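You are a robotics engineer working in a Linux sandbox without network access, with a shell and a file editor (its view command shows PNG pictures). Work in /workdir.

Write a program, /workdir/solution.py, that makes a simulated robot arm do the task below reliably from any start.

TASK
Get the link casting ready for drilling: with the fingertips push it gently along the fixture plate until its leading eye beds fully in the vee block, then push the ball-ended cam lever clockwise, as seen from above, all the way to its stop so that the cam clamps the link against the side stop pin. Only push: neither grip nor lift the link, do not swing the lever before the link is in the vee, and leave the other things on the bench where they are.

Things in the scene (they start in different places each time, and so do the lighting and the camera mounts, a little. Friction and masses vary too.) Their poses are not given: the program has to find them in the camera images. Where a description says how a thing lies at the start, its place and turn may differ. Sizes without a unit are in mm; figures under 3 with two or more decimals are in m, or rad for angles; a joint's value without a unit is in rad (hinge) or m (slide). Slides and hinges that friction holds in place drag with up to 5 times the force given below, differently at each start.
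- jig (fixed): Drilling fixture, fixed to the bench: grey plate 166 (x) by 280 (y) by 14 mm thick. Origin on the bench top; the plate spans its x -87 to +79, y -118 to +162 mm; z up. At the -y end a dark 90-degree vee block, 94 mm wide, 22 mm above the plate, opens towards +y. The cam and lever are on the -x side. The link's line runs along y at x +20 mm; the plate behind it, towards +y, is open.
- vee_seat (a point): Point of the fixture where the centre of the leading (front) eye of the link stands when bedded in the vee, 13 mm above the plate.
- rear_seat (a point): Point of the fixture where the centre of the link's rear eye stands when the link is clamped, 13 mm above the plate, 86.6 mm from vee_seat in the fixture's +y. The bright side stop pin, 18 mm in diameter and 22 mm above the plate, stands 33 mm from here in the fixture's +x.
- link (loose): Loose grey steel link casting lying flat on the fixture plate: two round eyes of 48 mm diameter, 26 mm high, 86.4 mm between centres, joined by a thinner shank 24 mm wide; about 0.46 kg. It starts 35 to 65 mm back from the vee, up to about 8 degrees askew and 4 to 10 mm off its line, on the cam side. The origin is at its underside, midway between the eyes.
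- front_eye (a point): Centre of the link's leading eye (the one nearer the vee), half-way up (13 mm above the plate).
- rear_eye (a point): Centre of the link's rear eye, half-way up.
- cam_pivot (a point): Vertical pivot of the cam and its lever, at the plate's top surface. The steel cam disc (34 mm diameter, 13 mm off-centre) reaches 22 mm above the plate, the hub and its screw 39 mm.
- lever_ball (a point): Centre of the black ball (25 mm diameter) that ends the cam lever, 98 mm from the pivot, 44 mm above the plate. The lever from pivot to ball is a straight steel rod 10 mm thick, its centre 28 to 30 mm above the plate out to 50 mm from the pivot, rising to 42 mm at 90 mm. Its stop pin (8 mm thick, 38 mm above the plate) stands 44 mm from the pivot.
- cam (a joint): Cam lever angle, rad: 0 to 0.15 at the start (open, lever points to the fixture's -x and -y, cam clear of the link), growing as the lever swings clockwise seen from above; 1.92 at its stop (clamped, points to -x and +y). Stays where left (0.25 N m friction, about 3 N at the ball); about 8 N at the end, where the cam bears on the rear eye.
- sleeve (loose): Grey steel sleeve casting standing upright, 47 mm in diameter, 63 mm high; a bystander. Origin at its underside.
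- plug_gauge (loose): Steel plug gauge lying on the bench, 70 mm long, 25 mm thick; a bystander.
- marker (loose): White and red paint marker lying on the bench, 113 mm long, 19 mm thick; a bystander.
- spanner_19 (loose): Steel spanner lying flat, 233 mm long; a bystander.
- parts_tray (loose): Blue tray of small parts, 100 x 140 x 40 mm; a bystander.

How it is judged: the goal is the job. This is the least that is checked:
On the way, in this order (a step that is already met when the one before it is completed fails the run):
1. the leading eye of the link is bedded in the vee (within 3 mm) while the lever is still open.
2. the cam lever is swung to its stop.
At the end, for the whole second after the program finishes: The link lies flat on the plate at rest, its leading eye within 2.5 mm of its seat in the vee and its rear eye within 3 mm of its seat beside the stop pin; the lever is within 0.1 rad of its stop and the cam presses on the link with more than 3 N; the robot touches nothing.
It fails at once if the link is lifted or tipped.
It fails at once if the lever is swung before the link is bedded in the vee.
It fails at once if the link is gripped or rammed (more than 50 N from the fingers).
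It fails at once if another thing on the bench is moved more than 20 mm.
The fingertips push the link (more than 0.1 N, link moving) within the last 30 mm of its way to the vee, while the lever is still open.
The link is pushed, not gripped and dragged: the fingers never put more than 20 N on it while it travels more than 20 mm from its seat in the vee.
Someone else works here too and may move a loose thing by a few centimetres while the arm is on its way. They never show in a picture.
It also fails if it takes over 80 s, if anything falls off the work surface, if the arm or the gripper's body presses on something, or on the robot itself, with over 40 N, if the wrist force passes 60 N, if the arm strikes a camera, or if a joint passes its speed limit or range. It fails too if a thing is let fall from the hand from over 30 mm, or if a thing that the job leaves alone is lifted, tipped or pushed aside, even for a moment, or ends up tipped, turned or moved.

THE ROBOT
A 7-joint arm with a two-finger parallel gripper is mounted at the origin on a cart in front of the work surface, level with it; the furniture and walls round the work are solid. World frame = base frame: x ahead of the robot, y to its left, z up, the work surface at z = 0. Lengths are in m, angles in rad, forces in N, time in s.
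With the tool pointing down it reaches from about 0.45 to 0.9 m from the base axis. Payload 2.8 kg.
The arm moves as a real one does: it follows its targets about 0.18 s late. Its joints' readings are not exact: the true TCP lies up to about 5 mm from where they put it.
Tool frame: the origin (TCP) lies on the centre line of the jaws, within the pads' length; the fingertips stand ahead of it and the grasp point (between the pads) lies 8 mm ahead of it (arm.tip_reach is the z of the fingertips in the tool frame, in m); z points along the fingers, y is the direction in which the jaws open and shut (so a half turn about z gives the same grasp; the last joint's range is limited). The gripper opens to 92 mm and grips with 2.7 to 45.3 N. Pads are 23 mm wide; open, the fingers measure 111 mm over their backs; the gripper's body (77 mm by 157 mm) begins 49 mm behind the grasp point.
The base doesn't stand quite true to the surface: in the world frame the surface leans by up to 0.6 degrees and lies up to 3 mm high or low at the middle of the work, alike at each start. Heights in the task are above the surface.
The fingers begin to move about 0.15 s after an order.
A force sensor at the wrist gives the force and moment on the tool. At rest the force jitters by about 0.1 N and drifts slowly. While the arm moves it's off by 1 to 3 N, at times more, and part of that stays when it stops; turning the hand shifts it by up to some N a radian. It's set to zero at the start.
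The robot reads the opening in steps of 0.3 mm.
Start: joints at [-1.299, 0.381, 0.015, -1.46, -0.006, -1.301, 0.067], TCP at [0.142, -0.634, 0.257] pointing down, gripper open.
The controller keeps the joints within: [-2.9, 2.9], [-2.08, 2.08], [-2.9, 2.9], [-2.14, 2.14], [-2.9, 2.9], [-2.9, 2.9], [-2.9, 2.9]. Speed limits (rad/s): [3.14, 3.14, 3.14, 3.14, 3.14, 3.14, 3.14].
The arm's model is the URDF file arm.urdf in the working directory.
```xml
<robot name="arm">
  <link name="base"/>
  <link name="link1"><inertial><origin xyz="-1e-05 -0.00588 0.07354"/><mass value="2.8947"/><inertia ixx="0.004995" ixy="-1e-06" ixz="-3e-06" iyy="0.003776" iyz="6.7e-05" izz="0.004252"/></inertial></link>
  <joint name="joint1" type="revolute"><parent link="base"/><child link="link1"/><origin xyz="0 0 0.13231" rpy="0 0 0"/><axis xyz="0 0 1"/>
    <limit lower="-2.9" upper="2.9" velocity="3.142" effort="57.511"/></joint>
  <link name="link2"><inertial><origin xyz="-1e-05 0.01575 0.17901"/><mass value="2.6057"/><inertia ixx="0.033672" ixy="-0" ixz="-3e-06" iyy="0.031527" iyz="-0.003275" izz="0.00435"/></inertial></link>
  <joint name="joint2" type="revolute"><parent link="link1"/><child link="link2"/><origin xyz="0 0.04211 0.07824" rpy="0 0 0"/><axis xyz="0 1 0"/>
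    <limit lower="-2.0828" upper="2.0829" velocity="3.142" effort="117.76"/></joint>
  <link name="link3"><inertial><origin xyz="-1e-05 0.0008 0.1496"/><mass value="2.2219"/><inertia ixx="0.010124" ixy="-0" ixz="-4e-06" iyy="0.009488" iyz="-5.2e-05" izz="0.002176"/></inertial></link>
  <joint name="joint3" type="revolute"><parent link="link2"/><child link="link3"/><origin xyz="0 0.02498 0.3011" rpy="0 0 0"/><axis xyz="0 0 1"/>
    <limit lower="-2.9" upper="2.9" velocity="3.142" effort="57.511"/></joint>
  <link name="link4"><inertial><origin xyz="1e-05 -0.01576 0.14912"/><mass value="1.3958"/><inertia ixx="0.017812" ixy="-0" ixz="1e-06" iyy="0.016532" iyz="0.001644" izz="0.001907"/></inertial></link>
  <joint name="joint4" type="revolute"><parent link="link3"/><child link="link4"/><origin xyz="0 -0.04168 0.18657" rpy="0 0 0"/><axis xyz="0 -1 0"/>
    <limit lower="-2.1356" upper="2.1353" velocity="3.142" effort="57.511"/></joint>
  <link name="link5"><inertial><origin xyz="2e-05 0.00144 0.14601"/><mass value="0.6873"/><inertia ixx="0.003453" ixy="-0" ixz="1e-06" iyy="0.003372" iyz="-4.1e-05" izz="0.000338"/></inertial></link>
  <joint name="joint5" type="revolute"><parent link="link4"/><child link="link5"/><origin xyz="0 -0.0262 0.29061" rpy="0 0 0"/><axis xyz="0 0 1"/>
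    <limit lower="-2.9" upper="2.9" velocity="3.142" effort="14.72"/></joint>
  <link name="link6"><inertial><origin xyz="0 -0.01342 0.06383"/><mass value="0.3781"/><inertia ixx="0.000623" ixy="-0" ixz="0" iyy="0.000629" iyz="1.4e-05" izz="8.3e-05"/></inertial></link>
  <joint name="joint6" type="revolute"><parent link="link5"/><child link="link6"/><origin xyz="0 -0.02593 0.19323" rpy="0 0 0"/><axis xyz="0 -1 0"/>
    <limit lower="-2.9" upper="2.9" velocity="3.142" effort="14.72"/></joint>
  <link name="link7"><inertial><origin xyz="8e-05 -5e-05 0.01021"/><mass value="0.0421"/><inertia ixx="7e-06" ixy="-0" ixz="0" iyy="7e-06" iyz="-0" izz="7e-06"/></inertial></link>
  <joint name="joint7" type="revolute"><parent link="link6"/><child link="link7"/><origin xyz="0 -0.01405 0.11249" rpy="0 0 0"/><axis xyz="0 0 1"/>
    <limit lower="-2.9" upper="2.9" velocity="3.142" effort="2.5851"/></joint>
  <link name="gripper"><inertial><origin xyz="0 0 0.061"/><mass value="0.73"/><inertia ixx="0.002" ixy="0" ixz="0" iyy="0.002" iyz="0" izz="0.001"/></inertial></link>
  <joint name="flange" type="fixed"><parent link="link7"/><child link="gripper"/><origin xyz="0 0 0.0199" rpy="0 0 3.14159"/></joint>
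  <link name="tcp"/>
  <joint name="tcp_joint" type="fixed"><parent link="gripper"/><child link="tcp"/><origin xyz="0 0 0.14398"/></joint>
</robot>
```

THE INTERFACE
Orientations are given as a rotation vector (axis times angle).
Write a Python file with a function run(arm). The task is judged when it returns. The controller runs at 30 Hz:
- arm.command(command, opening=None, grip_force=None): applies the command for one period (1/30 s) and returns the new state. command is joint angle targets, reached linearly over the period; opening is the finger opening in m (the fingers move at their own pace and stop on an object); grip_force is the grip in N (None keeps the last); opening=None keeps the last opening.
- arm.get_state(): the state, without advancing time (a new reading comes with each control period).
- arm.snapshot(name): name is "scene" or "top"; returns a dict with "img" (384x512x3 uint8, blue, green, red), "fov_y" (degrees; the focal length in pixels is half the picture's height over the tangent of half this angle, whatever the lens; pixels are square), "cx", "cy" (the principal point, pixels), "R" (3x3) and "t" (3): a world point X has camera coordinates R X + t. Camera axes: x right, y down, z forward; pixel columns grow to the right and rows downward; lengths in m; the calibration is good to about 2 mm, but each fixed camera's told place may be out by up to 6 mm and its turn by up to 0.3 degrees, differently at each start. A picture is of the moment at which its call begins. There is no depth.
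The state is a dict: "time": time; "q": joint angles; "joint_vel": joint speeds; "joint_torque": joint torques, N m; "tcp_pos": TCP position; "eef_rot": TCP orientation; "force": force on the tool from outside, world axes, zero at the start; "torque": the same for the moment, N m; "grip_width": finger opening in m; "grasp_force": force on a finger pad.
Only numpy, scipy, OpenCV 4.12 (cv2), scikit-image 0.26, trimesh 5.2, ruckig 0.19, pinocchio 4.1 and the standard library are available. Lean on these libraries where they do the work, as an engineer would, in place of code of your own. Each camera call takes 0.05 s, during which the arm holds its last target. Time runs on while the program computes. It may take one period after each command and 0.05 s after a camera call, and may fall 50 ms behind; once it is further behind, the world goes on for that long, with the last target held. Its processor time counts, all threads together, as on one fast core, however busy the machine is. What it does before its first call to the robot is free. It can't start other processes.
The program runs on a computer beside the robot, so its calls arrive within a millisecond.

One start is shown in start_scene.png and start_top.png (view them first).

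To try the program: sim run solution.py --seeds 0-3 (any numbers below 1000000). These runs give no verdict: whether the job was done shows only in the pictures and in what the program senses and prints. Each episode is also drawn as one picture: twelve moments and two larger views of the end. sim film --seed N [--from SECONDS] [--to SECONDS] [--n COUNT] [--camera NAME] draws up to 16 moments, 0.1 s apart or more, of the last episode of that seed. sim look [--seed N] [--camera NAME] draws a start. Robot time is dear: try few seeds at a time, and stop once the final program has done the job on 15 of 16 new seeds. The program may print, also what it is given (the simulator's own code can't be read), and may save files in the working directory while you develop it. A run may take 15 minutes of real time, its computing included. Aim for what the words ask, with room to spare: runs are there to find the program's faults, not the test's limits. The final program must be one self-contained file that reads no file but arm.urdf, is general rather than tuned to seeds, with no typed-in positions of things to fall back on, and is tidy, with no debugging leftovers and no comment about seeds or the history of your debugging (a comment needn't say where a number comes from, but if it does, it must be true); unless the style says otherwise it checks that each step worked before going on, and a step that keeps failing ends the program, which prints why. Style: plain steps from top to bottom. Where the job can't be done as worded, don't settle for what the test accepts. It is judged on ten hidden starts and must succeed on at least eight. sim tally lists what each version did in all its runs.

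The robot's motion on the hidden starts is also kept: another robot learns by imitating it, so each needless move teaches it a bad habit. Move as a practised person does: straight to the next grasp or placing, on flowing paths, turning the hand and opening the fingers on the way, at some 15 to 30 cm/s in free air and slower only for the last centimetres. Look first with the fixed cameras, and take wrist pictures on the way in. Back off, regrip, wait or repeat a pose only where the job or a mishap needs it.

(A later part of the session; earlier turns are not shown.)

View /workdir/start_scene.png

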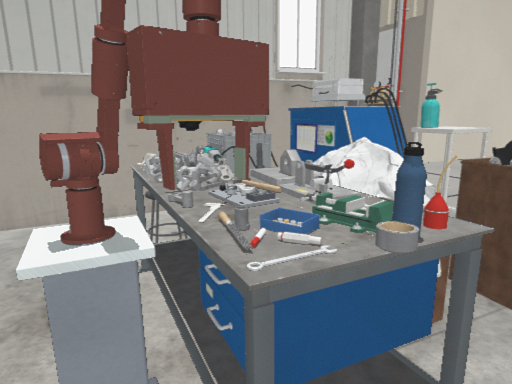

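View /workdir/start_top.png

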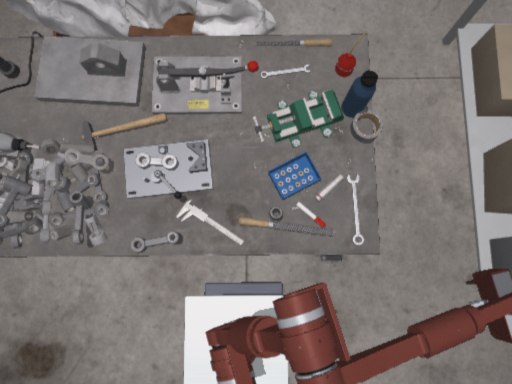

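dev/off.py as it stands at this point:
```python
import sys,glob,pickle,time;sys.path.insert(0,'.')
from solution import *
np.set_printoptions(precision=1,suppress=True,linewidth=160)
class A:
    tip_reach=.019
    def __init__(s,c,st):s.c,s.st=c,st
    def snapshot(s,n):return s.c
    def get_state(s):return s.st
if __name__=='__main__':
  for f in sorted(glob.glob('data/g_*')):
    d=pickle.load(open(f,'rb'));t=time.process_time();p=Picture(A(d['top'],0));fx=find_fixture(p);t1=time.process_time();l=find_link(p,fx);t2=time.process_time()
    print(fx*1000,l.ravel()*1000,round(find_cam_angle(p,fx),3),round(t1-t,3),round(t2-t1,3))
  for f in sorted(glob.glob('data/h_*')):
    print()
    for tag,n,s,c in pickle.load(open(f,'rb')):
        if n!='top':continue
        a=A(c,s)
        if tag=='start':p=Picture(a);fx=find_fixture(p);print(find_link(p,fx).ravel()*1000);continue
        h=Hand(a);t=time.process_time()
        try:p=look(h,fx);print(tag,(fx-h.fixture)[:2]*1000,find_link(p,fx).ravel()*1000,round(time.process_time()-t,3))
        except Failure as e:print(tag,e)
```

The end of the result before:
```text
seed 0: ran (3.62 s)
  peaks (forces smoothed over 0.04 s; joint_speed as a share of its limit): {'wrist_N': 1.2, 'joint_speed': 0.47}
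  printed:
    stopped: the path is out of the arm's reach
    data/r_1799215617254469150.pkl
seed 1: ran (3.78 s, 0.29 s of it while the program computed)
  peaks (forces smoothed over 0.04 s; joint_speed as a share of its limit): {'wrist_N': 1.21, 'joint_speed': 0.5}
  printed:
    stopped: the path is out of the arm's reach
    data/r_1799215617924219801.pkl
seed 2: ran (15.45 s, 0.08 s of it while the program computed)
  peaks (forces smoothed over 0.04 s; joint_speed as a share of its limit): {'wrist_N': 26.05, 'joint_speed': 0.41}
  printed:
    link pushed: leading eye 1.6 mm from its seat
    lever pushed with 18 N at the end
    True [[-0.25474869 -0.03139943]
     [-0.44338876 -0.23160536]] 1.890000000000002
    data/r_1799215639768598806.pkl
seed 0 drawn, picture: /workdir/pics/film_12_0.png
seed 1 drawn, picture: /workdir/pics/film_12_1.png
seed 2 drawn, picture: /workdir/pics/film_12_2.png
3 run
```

```bash
cd /workdir; cat > dev/trace.py <<'E'
import sys;sys.path.insert(0,'dev')
from off import *
log,shots=pickle.load(open(sys.argv[1],'rb'));k=int(sys.argv[2]);t0,t1=map(float,sys.argv[3:5])
h=Hand(A(0,log[0][0]));prev=None
for i,(s,q,fx,name) in enumerate(log):
    h.fixture=fx;p=h.pose_at(s['q']);a=h.pose_at(q);F=s['force']@frame_of(*fx).rotation
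    v=0 if prev is None else np.linalg.norm(s['tcp_pos']-prev['tcp_pos'])/(s['time']-prev['time']);prev=s
    d=p[:2]-PIVOT;r=np.linalg.norm(d);ang=(LEVER_OPEN-np.arctan2(d[1],d[0])%(2*np.pi))+np.arctan2(23.3,98)
    if i%k==0 and t0<=s['time']<=t1:print('%.2f %-14s'%(s['time'],name),np.r_[p[:3]*1000,np.degrees(p[3])],(a-p)[:3]*1000,'v%.0f'%(v*1000),'F',np.r_[turned(F[:2],-p[3]),F[2]],'w%.1f g%.1f'%(s['grip_width']*1000,s['grasp_force']),'cam%.2f'%ang if name.startswith(('sw','wi')) else '', q.round(2).tolist() if len(sys.argv)>5 else '')
E
python3 dev/trace.py data/r_1799215617254469150.pkl 6 0 9 q; python3 dev/trace.py data/r_1799215639768598806.pkl 3 0 20
```

View /workdir/pics/film_12_2.png

```text
0.08 travel_to_link [-632.8 -677.4  223.2  178.6] [ 0.  0. -0.] v0 F [0.1 0.1 0.1] w91.6 g0.0  [-1.3, 0.38, 0.02, -1.46, -0.01, -1.3, 0.07]
0.28 travel_to_link [-632.9 -677.4  223.4  178.4] [ 7.5  3.4 -0.3] v3 F [ 0.3  0.9 -0. ] w79.5 g0.0  [-1.29, 0.37, 0.02, -1.47, -0.01, -1.3, 0.11]
0.48 travel_to_link [-621.9 -671.9  223.1  176.1] [24.3 11.3 -0.1] v105 F [0.  0.5 0.3] w32.0 g0.0  [-1.24, 0.35, 0.02, -1.51, -0.01, -1.29, 0.25]
0.68 travel_to_link [-590.9 -657.   223.   169.9] [40.4 21.4 -0.5] v221 F [ 2.1 -0.4  0.4] w26.1 g0.0  [-1.16, 0.31, 0.02, -1.57, -0.01, -1.27, 0.5]
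0.88 travel_to_link [-543.6 -631.8  222.6  160.3] [44.4 27.  -1.4] v289 F [ 0.3  1.5 -1. ] w26.1 g0.0  [-1.07, 0.26, 0.02, -1.63, -0.0, -1.25, 0.78]
1.08 travel_to_link [-492.9 -601.   221.5  149.7] [43.2 30.  -2.2] v299 F [-0.7 -1.3  0.8] w26.1 g0.0  [-0.97, 0.22, 0.02, -1.68, -0.0, -1.24, 1.07]
1.28 travel_to_link [-443.2 -566.9  219.6  138.8] [41.  32.4 -2.8] v303 F [-0.5  0.7  0.4] w26.1 g0.0  [-0.87, 0.19, 0.02, -1.72, -0.0, -1.23, 1.36]
1.48 travel_to_link [-395.  -529.7  217.   128.1] [38.2 34.3 -3.5] v307 F [-2.9 -1.1  0.9] w26.1 g0.0  [-0.76, 0.16, 0.02, -1.76, -0.0, -1.21, 1.65]
1.68 travel_to_link [-349.5 -489.9  213.7  117.6] [35.7 35.9 -4.1] v300 F [-3.1  0.1 -0.5] w26.1 g0.0  [-0.64, 0.14, 0.02, -1.8, -0.0, -1.2, 1.95]
1.88 travel_to_link [-307.1 -447.7  209.6  107.1] [34.1 37.3 -4.8] v300 F [-4.4 -1.3 -0.6] w26.1 g0.0  [-0.53, 0.13, 0.02, -1.82, -0.0, -1.19, 2.24]
2.08 travel_to_link [-267.4 -403.2  204.7   96.7] [32.9 38.4 -5.5] v299 F [-4.  -0.9 -0.1] w26.1 g0.0  [-0.41, 0.12, 0.02, -1.84, -0.0, -1.18, 2.54]
2.28 travel_to_link [-229.5 -357.4  199.1   86.6] [31.  40.1 -6.2] v299 F [-3.  -3.4  0.8] w26.1 g0.0  [-0.3, 0.13, 0.02, -1.85, -0.0, -1.16, 2.83]
0.17 travel_to_link [-263.1 -818.3  223.2 -155.6] [ 0.  0. -0.] v0 F [ 0. -0. -0.] w91.6 g0.0  
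0.27 travel_to_link [-263.2 -818.3  223.3 -155.6] [ 1.1  1.3 -0.1] v2 F [-0.   0.2 -0. ] w91.6 g0.0  
0.37 travel_to_link [-263.2 -818.4  223.4 -155.6] [ 5.4  6.3 -0.3] v3 F [ 0.7  0.4 -0.2] w79.5 g0.0  
0.47 travel_to_link [-261.  -815.4  223.2 -155. ] [11.4 12.9 -0.1] v53 F [-0.3  0.2 -0.9] w55.4 g0.0  
0.57 travel_to_link [-255.2 -808.6  223.1 -153.6] [17.5 20.4 -0.1] v109 F [-0.2 -0.7  0. ] w32.0 g0.0  
0.67 travel_to_link [-245.5 -797.3  223.  -151.2] [23.2 28.4 -0.3] v169 F [-0.3 -1.2 -0.1] w26.7 g0.0  
0.77 travel_to_link [-232.2 -781.3  223.  -147.9] [27.4 35.6 -0.6] v226 F [ 0.4  1.6 -0.8] w26.1 g0.0  
0.87 travel_to_link [-216.2 -761.2  222.8 -143.8] [28.9 39.9 -1.1] v270 F [-0.5  1.4  0.3] w26.1 g0.0  
0.97 travel_to_link [-198.9 -738.4  222.5 -139.3] [28.6 42.  -1.6] v291 F [ 0.6 -0.5  2.7] w26.1 g0.0  
1.07 travel_to_link [-181.8 -714.2  222.  -134.5] [27.7 43.2 -2. ] v298 F [0.5 1.  1.1] w26.1 g0.0  
1.17 travel_to_link [-165.1 -689.3  221.3 -129.7] [26.5 44.  -2.4] v301 F [0.9 0.1 0.2] w26.1 g0.0  
1.27 travel_to_link [-148.9 -663.8  220.3 -124.9] [25.2 44.6 -2.7] v302 F [ 2.4 -0.6  0.3] w26.1 g0.0  
1.37 travel_to_link [-133.4 -637.7  219.2 -120.1] [23.9 45.1 -3. ] v303 F [ 0.9  0.  -2.5] w26.1 g0.0  
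1.47 travel_to_link [-118.6 -611.3  217.8 -115.3] [22.5 45.5 -3.4] v304 F [-1.2  0.1 -2.1] w26.1 g0.0  
1.57 travel_to_link [-104.4 -584.3  216.3 -110.5] [21.1 45.7 -3.7] v305 F [-0.8 -1.5 -0.1] w26.1 g0.0  
1.67 travel_to_link [ -90.9 -556.9  214.5 -105.7] [19.7 45.8 -4.1] v306 F [-0.5 -1.7 -1.1] w26.1 g0.0  
1.77 travel_to_link [ -78.1 -529.2  212.6 -101.1] [18.3 45.9 -4.4] v300 F [ 0.5  1.4 -0.9] w26.1 g0.0  
1.87 travel_to_link [ -66.3 -501.6  210.5  -96.4] [17.2 46.3 -4.8] v301 F [-0.1  0.3  0. ] w26.1 g0.0  
1.97 travel_to_link [ -55.3 -473.8  208.2  -91.8] [16.2 46.8 -5.2] v300 F [-1.7 -0.4  0.2] w26.1 g0.0  
2.07 travel_to_link [ -44.9 -445.7  205.6  -87.3] [15.1 47.1 -5.5] v301 F [-0.1  1.2 -1.5] w26.1 g0.0  
2.17 travel_to_link [ -35.2 -417.4  202.9  -82.8] [14.1 47.4 -5.9] v300 F [-1.8 -1.   0.2] w26.1 g0.0  
2.27 travel_to_link [ -26.2 -388.8  200.1  -78.3] [13.1 47.7 -6.5] v299 F [-0.4  1.3 -0.6] w26.1 g0.0  
2.37 travel_to_link [ -17.8 -360.1  198.1  -73.9] [12.  47.9 -8.1] v299 F [-1.9 -1.2  0.6] w26.1 g0.0  
2.47 travel_to_link [ -10.1 -331.2  195.1  -69.5] [11.  48.1 -9. ] v300 F [-0.3 -0.8 -0.6] w26.1 g0.0  
2.57 travel_to_link [  -3.2 -302.1  191.5  -65.2] [10.  48.3 -9.5] v301 F [-0.8 -0.3  1.4] w26.1 g0.0  
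2.67 travel_to_link [   2.2 -272.9  186.7  -60.9] [10.  48.3 -9. ] v300 F [-1.7 -1.4 -1. ] w26.1 g0.0  
2.77 travel_to_link [   6.4 -243.7  181.5  -56.7] [10.6 48.5 -8.6] v298 F [-3.2  0.5 -2.4] w26.1 g0.0  
2.87 travel_to_link [  11.  -214.5  177.   -52.5] [10.  48.7 -9.1] v299 F [-2.1 -0.6  0.3] w26.1 g0.0  
2.97 travel_to_link [  15.5 -185.2  172.3  -48.4] [ 9.  48.8 -9.7] v300 F [-0.1 -0.   1.3] w26.1 g0.0  
3.07 travel_to_link [  19.3 -155.9  167.2  -44.4] [  8.   48.9 -10.4] v300 F [-2.  -0.5 -0. ] w26.1 g0.0  
3.17 travel_to_link [  22.5 -126.5  161.7  -40.4] [  7.   48.9 -11.1] v300 F [-0.5  0.6  0.4] w26.1 g0.0  
3.27 travel_to_link [ 25.1 -97.2 155.9 -36.4] [  6.   48.9 -12. ] v298 F [-1.2 -0.7 -0.8] w26.1 g0.0  
3.37 travel_to_link [ 27.1 -68.  149.6 -32.6] [  5.   48.8 -13. ] v299 F [-0.7 -1.3  0.6] w26.1 g0.0  
3.47 travel_to_link [ 28.6 -38.8 142.8 -28.8] [  4.   48.6 -14.2] v299 F [-3.  -0.5  0.6] w26.1 g0.0  
3.57 travel_to_link [ 29.4  -9.7 135.3 -25.1] [  2.9  48.3 -15.7] v300 F [-1.8  1.3  0.6] w26.1 g0.0  
3.67 travel_to_link [ 29.6  19.2 127.  -21.4] [  1.8  47.7 -17.6] v300 F [-0.4 -1.9  1.1] w26.1 g0.0  
3.77 travel_to_link [ 29.2  47.8 117.7 -17.9] [  0.7  46.4 -20.1] v300 F [-3.4  1.  -0.1] w26.1 g0.0  
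3.87 travel_to_link [ 28.4  75.8 107.1 -14.5] [ -0.3  41.4 -22.3] v298 F [-1.6  0.3  1.8] w26.1 g0.0  
3.97 travel_to_link [ 26.6 101.1  95.1 -11.5] [ -0.1  32.2 -23. ] v270 F [-1.1  2.1 -0.1] w26.1 g0.0  
4.07 travel_to_link [ 24.9 121.6  82.5  -9.2] [  0.5  20.5 -21.9] v224 F [ 0.6  1.  -1.5] w26.1 g0.0  
4.17 travel_to_link [ 24.1 135.   70.   -7.7] [  0.9  10.1 -17.8] v164 F [-4.1  0.9  0.3] w26.1 g0.0  
4.32 push_link      [ 28.9 146.2  55.1  -6.8] [ 0.7  1.7 -9.1] v98 F [-1.1  1.  -0.1] w26.1 g0.0  
4.42 push_link      [ 29.8 147.8  50.   -6.7] [ -1.1  -1.3 -10.9] v46 F [-1.9  0.  -0.1] w26.1 g0.0  
4.52 push_link      [ 30.7 148.5  45.2  -6.7] [ -2.9  -3.4 -14. ] v59 F [-2.2  0.6  1.4] w26.1 g0.0  
4.62 push_link      [ 29.2 147.4  37.6  -6.8] [ -2.3  -4.3 -14.1] v82 F [-1.  -0.1  1.2] w26.1 g0.0  
4.72 push_link      [ 27.7 145.7  29.6  -6.9] [ -1.6  -5.7 -13.3] v84 F [-0.6  0.2  1.1] w26.1 g0.0  
4.82 push_link      [ 26.5 143.   21.8  -7. ] [ -1.4  -9.  -10.4] v82 F [-1.   1.9 -0.2] w26.1 g0.0  
4.92 push_link      [ 25.4 138.3  15.4  -7.2] [ -1.1 -10.5  -5.3] v78 F [-1.3  0.1 -0.8] w26.1 g0.0  
5.02 push_link      [ 24.4 132.2  10.8  -7.2] [-0.6 -8.6 -0.8] v78 F [-1.8  0.3 -0.9] w26.1 g0.0  
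5.12 push_link      [ 23.3 126.6   8.3  -7.2] [-0.  -7.   1.7] v55 F [-1.1 -0.2 -0.7] w26.1 g0.0  
5.22 push_link      [ 22.8 122.2   8.4  -7.3] [-0.2 -6.5  1.6] v41 F [-1.3  0.3 -0.8] w26.1 g0.0  
5.32 push_link      [ 22.6 118.3   9.   -7.2] [-0.6 -6.7  1. ] v39 F [-1.2  0.9 -0.7] w26.1 g0.1  
5.42 push_link      [ 22.5 115.2   9.4  -7.2] [-1.1 -7.5  0.6] v45 F [-2.4  1.7 -0.6] w26.1 g0.4  
5.52 push_link      [ 21.7 111.1   9.7  -6.7] [-1.  -7.4  0.3] v41 F [-2.4  1.  -0.4] w26.1 g0.4  
5.62 push_link      [ 21.  107.    9.8  -6.2] [-1.  -7.3  0.2] v41 F [-1.6  1.4 -0.6] w26.1 g0.4  
5.72 push_link      [ 20.4 102.9   9.9  -5.5] [-1.  -7.2  0.1] v41 F [-0.8  1.2 -0.4] w26.1 g0.4  
5.82 push_link      [19.7 98.9 10.  -4.8] [-1.  -7.1  0. ] v40 F [-1.3  1.5 -1.3] w26.1 g0.4  
5.92 push_link      [19.1 94.9 10.  -4. ] [-1.1 -7.1 -0. ] v41 F [-1.6  0.6 -0.7] w26.1 g0.4  
6.02 push_link      [18.6 90.7 10.  -3.1] [-1.1 -6.8 -0. ] v42 F [-1.6  1.6 -0.9] w26.1 g0.4  
6.12 push_link      [18.  86.6 10.  -2.1] [-1.2 -6.7 -0. ] v41 F [-1.6  1.4 -1. ] w26.1 g0.4  
6.22 push_link      [17.3 82.6 10.  -1.1] [-1.2 -6.7 -0. ] v40 F [-1.3  1.4 -0.9] w26.1 g0.4  
6.32 push_link      [16.7 78.6 10.  -0. ] [-1.2 -6.5 -0. ] v41 F [-1.5  1.5 -0.7] w26.1 g0.4  
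6.42 push_link      [16.  74.8 10.1  1. ] [-0.8 -4.5 -0.1] v38 F [-1.6  1.3 -1. ] w26.1 g0.4  
6.52 push_link      [15.6 71.8 10.1  1.8] [-0.4 -2.8 -0.1] v25 F [-1.3  0.9 -0.8] w26.1 g0.3  
6.62 push_link      [15.4 70.1 10.1  2.1] [-0.2 -2.2 -0.1] v15 F [-1.6  0.9 -1.1] w26.1 g0.4  
6.72 push_link      [15.3 68.7 10.   2.2] [-0.1 -2.1 -0. ] v13 F [-0.9  1.9 -1.3] w26.1 g0.4  
6.82 push_link      [15.3 67.5 10.   2.3] [-0.1 -2.  -0. ] v12 F [-0.7  1.9 -0.5] w26.1 g0.4  
6.92 push_link      [15.3 66.3 10.   2.3] [-0. -2. -0.] v12 F [-1.3  1.5 -0.2] w26.1 g0.4  
7.02 push_link      [15.3 65.  10.   2.3] [-0. -2. -0.] v12 F [-1.2  1.6 -0.5] w26.1 g0.5  
7.12 push_link      [15.2 64.  10.   2.3] [ 0.  -2.1 -0. ] v13 F [-1.1  1.9 -0.5] w26.1 g0.5  
7.22 push_link      [15.2 62.7 10.   2.3] [ 0.  -2.1 -0. ] v12 F [-1.6  2.  -0.6] w26.1 g0.5  
7.32 push_link      [15.2 61.6 10.   2.3] [ 0.  -2.2 -0. ] v9 F [-2.1  2.5 -0.9] w26.1 g1.0  
7.42 push_link      [15.2 61.4 10.1  2.3] [ 0.1 -3.2 -0.1] v3 F [-1.5  4.8 -1.5] w26.1 g1.7  
7.52 push_link      [15.  61.3 10.1  2.4] [ 0.3 -4.3 -0.1] v3 F [-1.4  6.8 -2.1] w26.1 g2.4  
7.62 push_link      [14.8 61.2 10.2  2.4] [ 0.4 -5.4 -0.2] v2 F [-1.2  7.5 -2.1] w26.1 g2.8  
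7.72 push_link      [14.6 61.2 10.2  2.5] [ 0.6 -6.6 -0.2] v2 F [-1.2  8.7 -2.6] w26.1 g3.2  
7.87 swing_lever    [14.3 61.2 10.3  2.6] [ 0.2 -0.  -0.1] v2 F [-1.6  7.9 -2.5] w26.1 g2.9 cam3.86 
7.97 swing_lever    [13.5 61.3 10.3  2.6] [0.9 1.2 0.7] v8 F [-1.1  4.3 -2.3] w26.1 g1.6 cam3.85 
8.07 swing_lever    [13.3 63.7 11.   2.6] [1.  1.2 6.2] v47 F [-2.2  9.9 -1.5] w14.9 g6.8 cam3.79 
8.17 swing_lever    [12.5 64.8 12.9  2.6] [ 1.3  1.7 16.9] v32 F [-0.7  5.4 -3.1] w9.0 g3.4 cam3.76 
8.27 swing_lever    [11.6 64.8 20.3  2.8] [ 0.1  0.  26.3] v97 F [-1.8  3.8 -3.7] w8.1 g1.6 cam3.75 
8.37 swing_lever    [11.5 63.5 34.4  3.5] [-4.7 -5.9 27.9] v161 F [-1.4  3.  -2. ] w8.1 g1.0 cam3.78 
8.47 swing_lever    [10.2 59.5 51.7  5.5] [-10.9 -14.3  21.4] v185 F [ 0.7 -0.7  0.4] w7.9 g0.0 cam3.87 
8.57 swing_lever    [ 6.3 51.6 66.3  9.1] [-15.7 -21.1  12.6] v171 F [-0.2  0.6 -0.6] w7.9 g0.0 cam4.07 
8.67 swing_lever    [-1.  38.9 75.6 13.9] [-17.6 -23.9   5.7] v175 F [-0.3  1.8 -0.2] w7.9 g0.0 cam-1.76 
8.77 swing_lever    [-9.7 24.1 80.9 19.3] [-18.1 -24.7   0.1] v184 F [-1.   0.9 -0.6] w7.9 g0.0 cam-1.14 
8.87 swing_lever    [-19.3   8.6  82.7  24.9] [-17.9 -24.4  -4.9] v183 F [-1.6  0.7  0.8] w7.9 g0.0 cam-0.72 
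8.97 swing_lever    [-29.1  -7.1  81.6  30.7] [-17.2 -22.8 -10.5] v186 F [-1.9  0.8 -0.5] w7.9 g0.0 cam-0.50 
9.07 swing_lever    [-38.5 -21.9  77.3  36.4] [-16.5 -18.5 -18. ] v176 F [-1.2 -0.3  0.2] w7.9 g0.0 cam-0.38 
9.17 swing_lever    [-47.2 -34.4  68.8  41.1] [-15.1  -9.3 -23.9] v174 F [-1.6 -0.8 -0.8] w7.9 g0.0 cam-0.30 
9.27 swing_lever    [-54.7 -43.8  56.9  44. ] [-14.4   1.9 -21.2] v160 F [-1.2 -0.1 -1.6] w7.9 g0.0 cam-0.25 
9.37 swing_lever    [-61.4 -46.8  46.8  45.4] [-13.3   7.3 -13.7] v119 F [-0.8  0.8  0.1] w7.9 g0.0 cam-0.20 
9.47 swing_lever    [-68.7 -43.5  39.5  46.2] [-10.5   6.5  -6.5] v99 F [-0.5  0.8 -0.4] w7.9 g0.0 cam-0.12 
9.57 swing_lever    [-75.1 -39.7  35.2  45.5] [-10.5   6.9  -2.2] v76 F [-0.1 -0.1 -0.5] w7.9 g0.0 cam-0.04 
9.67 swing_lever    [-81.1 -36.7  33.3  42.7] [-12.1  10.2  -0.3] v70 F [-0.3  0.9  0.1] w7.9 g0.0 cam0.02 
9.77 swing_lever    [-84.1 -36.1  33.2  37.8] [-16.2  16.5  -0.2] v30 F [-2.4 -6.5 -0.1] w7.9 g0.1 cam0.05 
9.87 swing_lever    [-91.1 -30.7  33.3  32.7] [-15.6  18.9  -0.3] v93 F [-1.7 -4.3  0.3] w7.9 g2.6 cam0.14 
9.97 swing_lever    [-98.4 -24.2  33.3  27.1] [-13.9  20.6  -0.3] v99 F [-1.4 -5.4  2.7] w7.9 g2.5 cam0.23 
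10.07 swing_lever    [-104.9  -16.9   33.3   21.5] [-12.   22.1  -0.3] v98 F [-3.6 -5.6  6.1] w8.1 g3.0 cam0.33 
10.17 swing_lever    [-110.8   -8.9   33.3   15.9] [-10.   23.3  -0.3] v99 F [-4.7 -6.2  7.4] w8.1 g3.5 cam0.42 
10.27 swing_lever    [-115.9   -0.4   33.3   10.2] [-7.8 24.4 -0.3] v99 F [-5.4 -7.   8.5] w8.1 g3.6 cam0.52 
10.37 swing_lever    [-120.2    8.4   33.4    4.5] [-5.4 25.3 -0.4] v98 F [-4.2 -6.3  7.3] w8.1 g3.2 cam0.62 
10.47 swing_lever    [-123.5   17.7   33.4   -1.1] [-3.1 26.  -0.4] v99 F [-5.9 -5.6  7.4] w8.1 g3.5 cam0.71 
10.57 swing_lever    [-126.    27.3   33.    -6.8] [-0.7 26.4 -0. ] v100 F [-5.6 -5.7  6.3] w8.1 g3.6 cam0.81 
10.67 swing_lever    [-127.4   38.1   32.9  -12.6] [ 1.9 25.6  0.1] v100 F [-5.8 -5.5  6.8] w8.1 g3.7 cam0.92 
10.77 swing_lever    [-127.8   48.6   32.8  -18.2] [ 4.2 24.9  0.2] v109 F [-5.6 -5.4  7. ] w8.1 g3.6 cam1.02 
10.87 swing_lever    [-126.9   60.1   32.8  -23.7] [ 6.2 22.9  0.2] v115 F [-3.5 -6.3  6.1] w8.1 g3.1 cam1.13 
10.97 swing_lever    [-124.9   70.7   32.8  -29.3] [ 8.1 21.4  0.2] v108 F [-3.9 -4.9  5.3] w8.1 g3.0 cam1.24 
11.07 swing_lever    [-122.    80.9   32.8  -34.9] [10.  20.1  0.2] v102 F [-3.1 -6.8  6.5] w8.1 g2.9 cam1.34 
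11.17 swing_lever    [-118.1   90.3   32.7  -40.6] [11.7 18.9  0.3] v100 F [-3.5 -5.8  5.1] w8.1 g2.9 cam1.44 
11.27 swing_lever    [-113.4   99.2   32.7  -46.2] [13.  17.2  0.3] v101 F [-2.9 -5.6  4.2] w8.1 g2.9 cam1.54 
11.37 swing_lever    [-108.   107.4   32.6  -51.7] [11.8 13.3  0.4] v95 F [-0.9 -6.5  3.7] w8.1 g2.8 cam1.64 
11.47 swing_lever    [-103.2  113.5   32.5  -56. ] [8.5 8.7 0.5] v67 F [-1.2 -4.8  4.1] w7.9 g2.6 cam1.72 
11.57 swing_lever    [-100.1  117.    32.5  -58.6] [6.5 6.2 0.5] v37 F [-0.8 -5.2  3.7] w7.9 g2.5 cam1.77 
11.67 swing_lever    [-98.3 118.9  32.5 -60.2] [5.8 5.3 0.5] v22 F [-1.1 -5.2  3.3] w7.9 g2.5 cam1.79 
11.77 swing_lever    [-97.  120.2  32.5 -61.3] [5.7 5.  0.5] v17 F [-1.3 -5.1  4.2] w7.9 g2.5 cam1.81 
11.87 swing_lever    [-95.8 121.3  32.5 -62.3] [5.6 4.8 0.5] v16 F [-0.5 -5.1  3.7] w7.9 g2.5 cam1.83 
11.97 swing_lever    [-94.7 122.4  32.4 -63.1] [5.7 4.8 0.6] v14 F [-1.3 -5.3  4.2] w7.9 g2.6 cam1.84 
12.07 swing_lever    [-93.8 123.3  32.4 -64. ] [6.  4.8 0.6] v13 F [-0.8 -5.9  4.1] w7.9 g2.9 cam1.85 
12.17 swing_lever    [-92.9 124.1  32.4 -64.8] [6.3 4.9 0.6] v11 F [-1.3 -6.7  4.2] w7.9 g3.3 cam1.86 
12.27 swing_lever    [-92.2 124.8  32.4 -65.7] [6.8 5.1 0.6] v11 F [ 0.  -8.   6.1] w7.9 g3.9 cam1.88 
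12.37 swing_lever    [-91.5 125.5  32.3 -66.5] [7.3 5.3 0.7] v10 F [-0.8 -9.7  6.9] w7.9 g4.5 cam1.88 
12.47 swing_lever    [-90.8 126.2  32.3 -67.4] [7.9 5.4 0.7] v10 F [  0.7 -11.    8.1] w7.9 g5.0 cam1.89 
12.57 swing_lever    [-90.1 126.9  32.2 -68.2] [8.4 5.6 0.8] v10 F [  0.5 -11.8   8.8] w7.9 g5.6 cam1.90 
12.67 swing_lever    [-89.5 127.5  32.2 -69. ] [9.  5.8 0.8] v9 F [  1.1 -13.4  10.5] w7.9 g6.2 cam1.91 
12.77 swing_lever    [-88.9 128.   32.1 -69.9] [9.8 6.  0.9] v4 F [  1.3 -15.4  12.5] w7.9 g7.2 cam1.92 
12.87 swing_lever    [-89.  128.2  32.1 -70.7] [11.1  6.7  0.9] v2 F [  1.4 -19.4  15.9] w7.9 g9.0 cam1.92 
12.97 withdraw       [-89.1 128.3  32.1 -71.2] [-0.5 -0.3  0.1] v4 F [  2.  -16.6  14.4] w7.9 g7.8 cam1.92 
13.07 withdraw       [-89.4 128.2  32.2 -71. ] [-2.7 -1.   3.8] v5 F [ 0.4 -4.4  3. ] w7.9 g2.0 cam1.92 
13.17 withdraw       [-90.3 128.   33.6 -70.8] [-4.  -0.5 12.7] v32 F [-0.9  0.2 -0.1] w7.9 g0.0 cam1.91 
13.27 withdraw       [-91.9 127.9  40.1 -70.7] [-3.8  2.1 22.3] v86 F [-2.5  0.5 -0.3] w7.9 g0.0 cam1.90 
13.37 withdraw       [-95.3 127.4  51.3 -70.7] [-0.7  8.1 30.1] v138 F [-0.9  0.4 -1.2] w7.9 g0.0 cam1.87 
13.47 withdraw       [-96.6 130.4  67.6 -70.7] [ 1.  13.5 31.9] v181 F [-0.7  0.3  0.6] w7.9 g0.0 cam1.88 
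13.57 withdraw       [-96.4 136.9  85.5 -70.7] [ 1.9 18.2 30.6] v193 F [-1.3 -0.4 -0.3] w7.9 g0.0 cam1.92 
13.67 withdraw       [-95.6 146.1 102.8 -70.7] [ 2.6 22.9 27.6] v196 F [-0.  -0.5  0.3] w7.9 g0.0 cam1.97 
13.77 withdraw       [-94.3 158.  118.5 -70.7] [ 3.  25.5 22.4] v198 F [-1.1 -0.4 -0.8] w7.9 g0.0 cam2.03 
13.87 withdraw       [-92.5 171.9 133.1 -70.7] [ 2.6 22.7 13.7] v193 F [-0.5 -0.7 -1.1] w7.9 g0.0 cam2.10 
13.97 withdraw       [-90.2 185.5 142.5 -70.7] [ 1.  15.   6.9] v152 F [-1.7 -0.1  1.2] w7.9 g0.0 cam2.15 
14.07 withdraw       [-89.6 194.4 147.5 -70.7] [0.6 7.6 2.5] v84 F [-0.9  0.6  0.5] w7.9 g0.0 cam2.18
```

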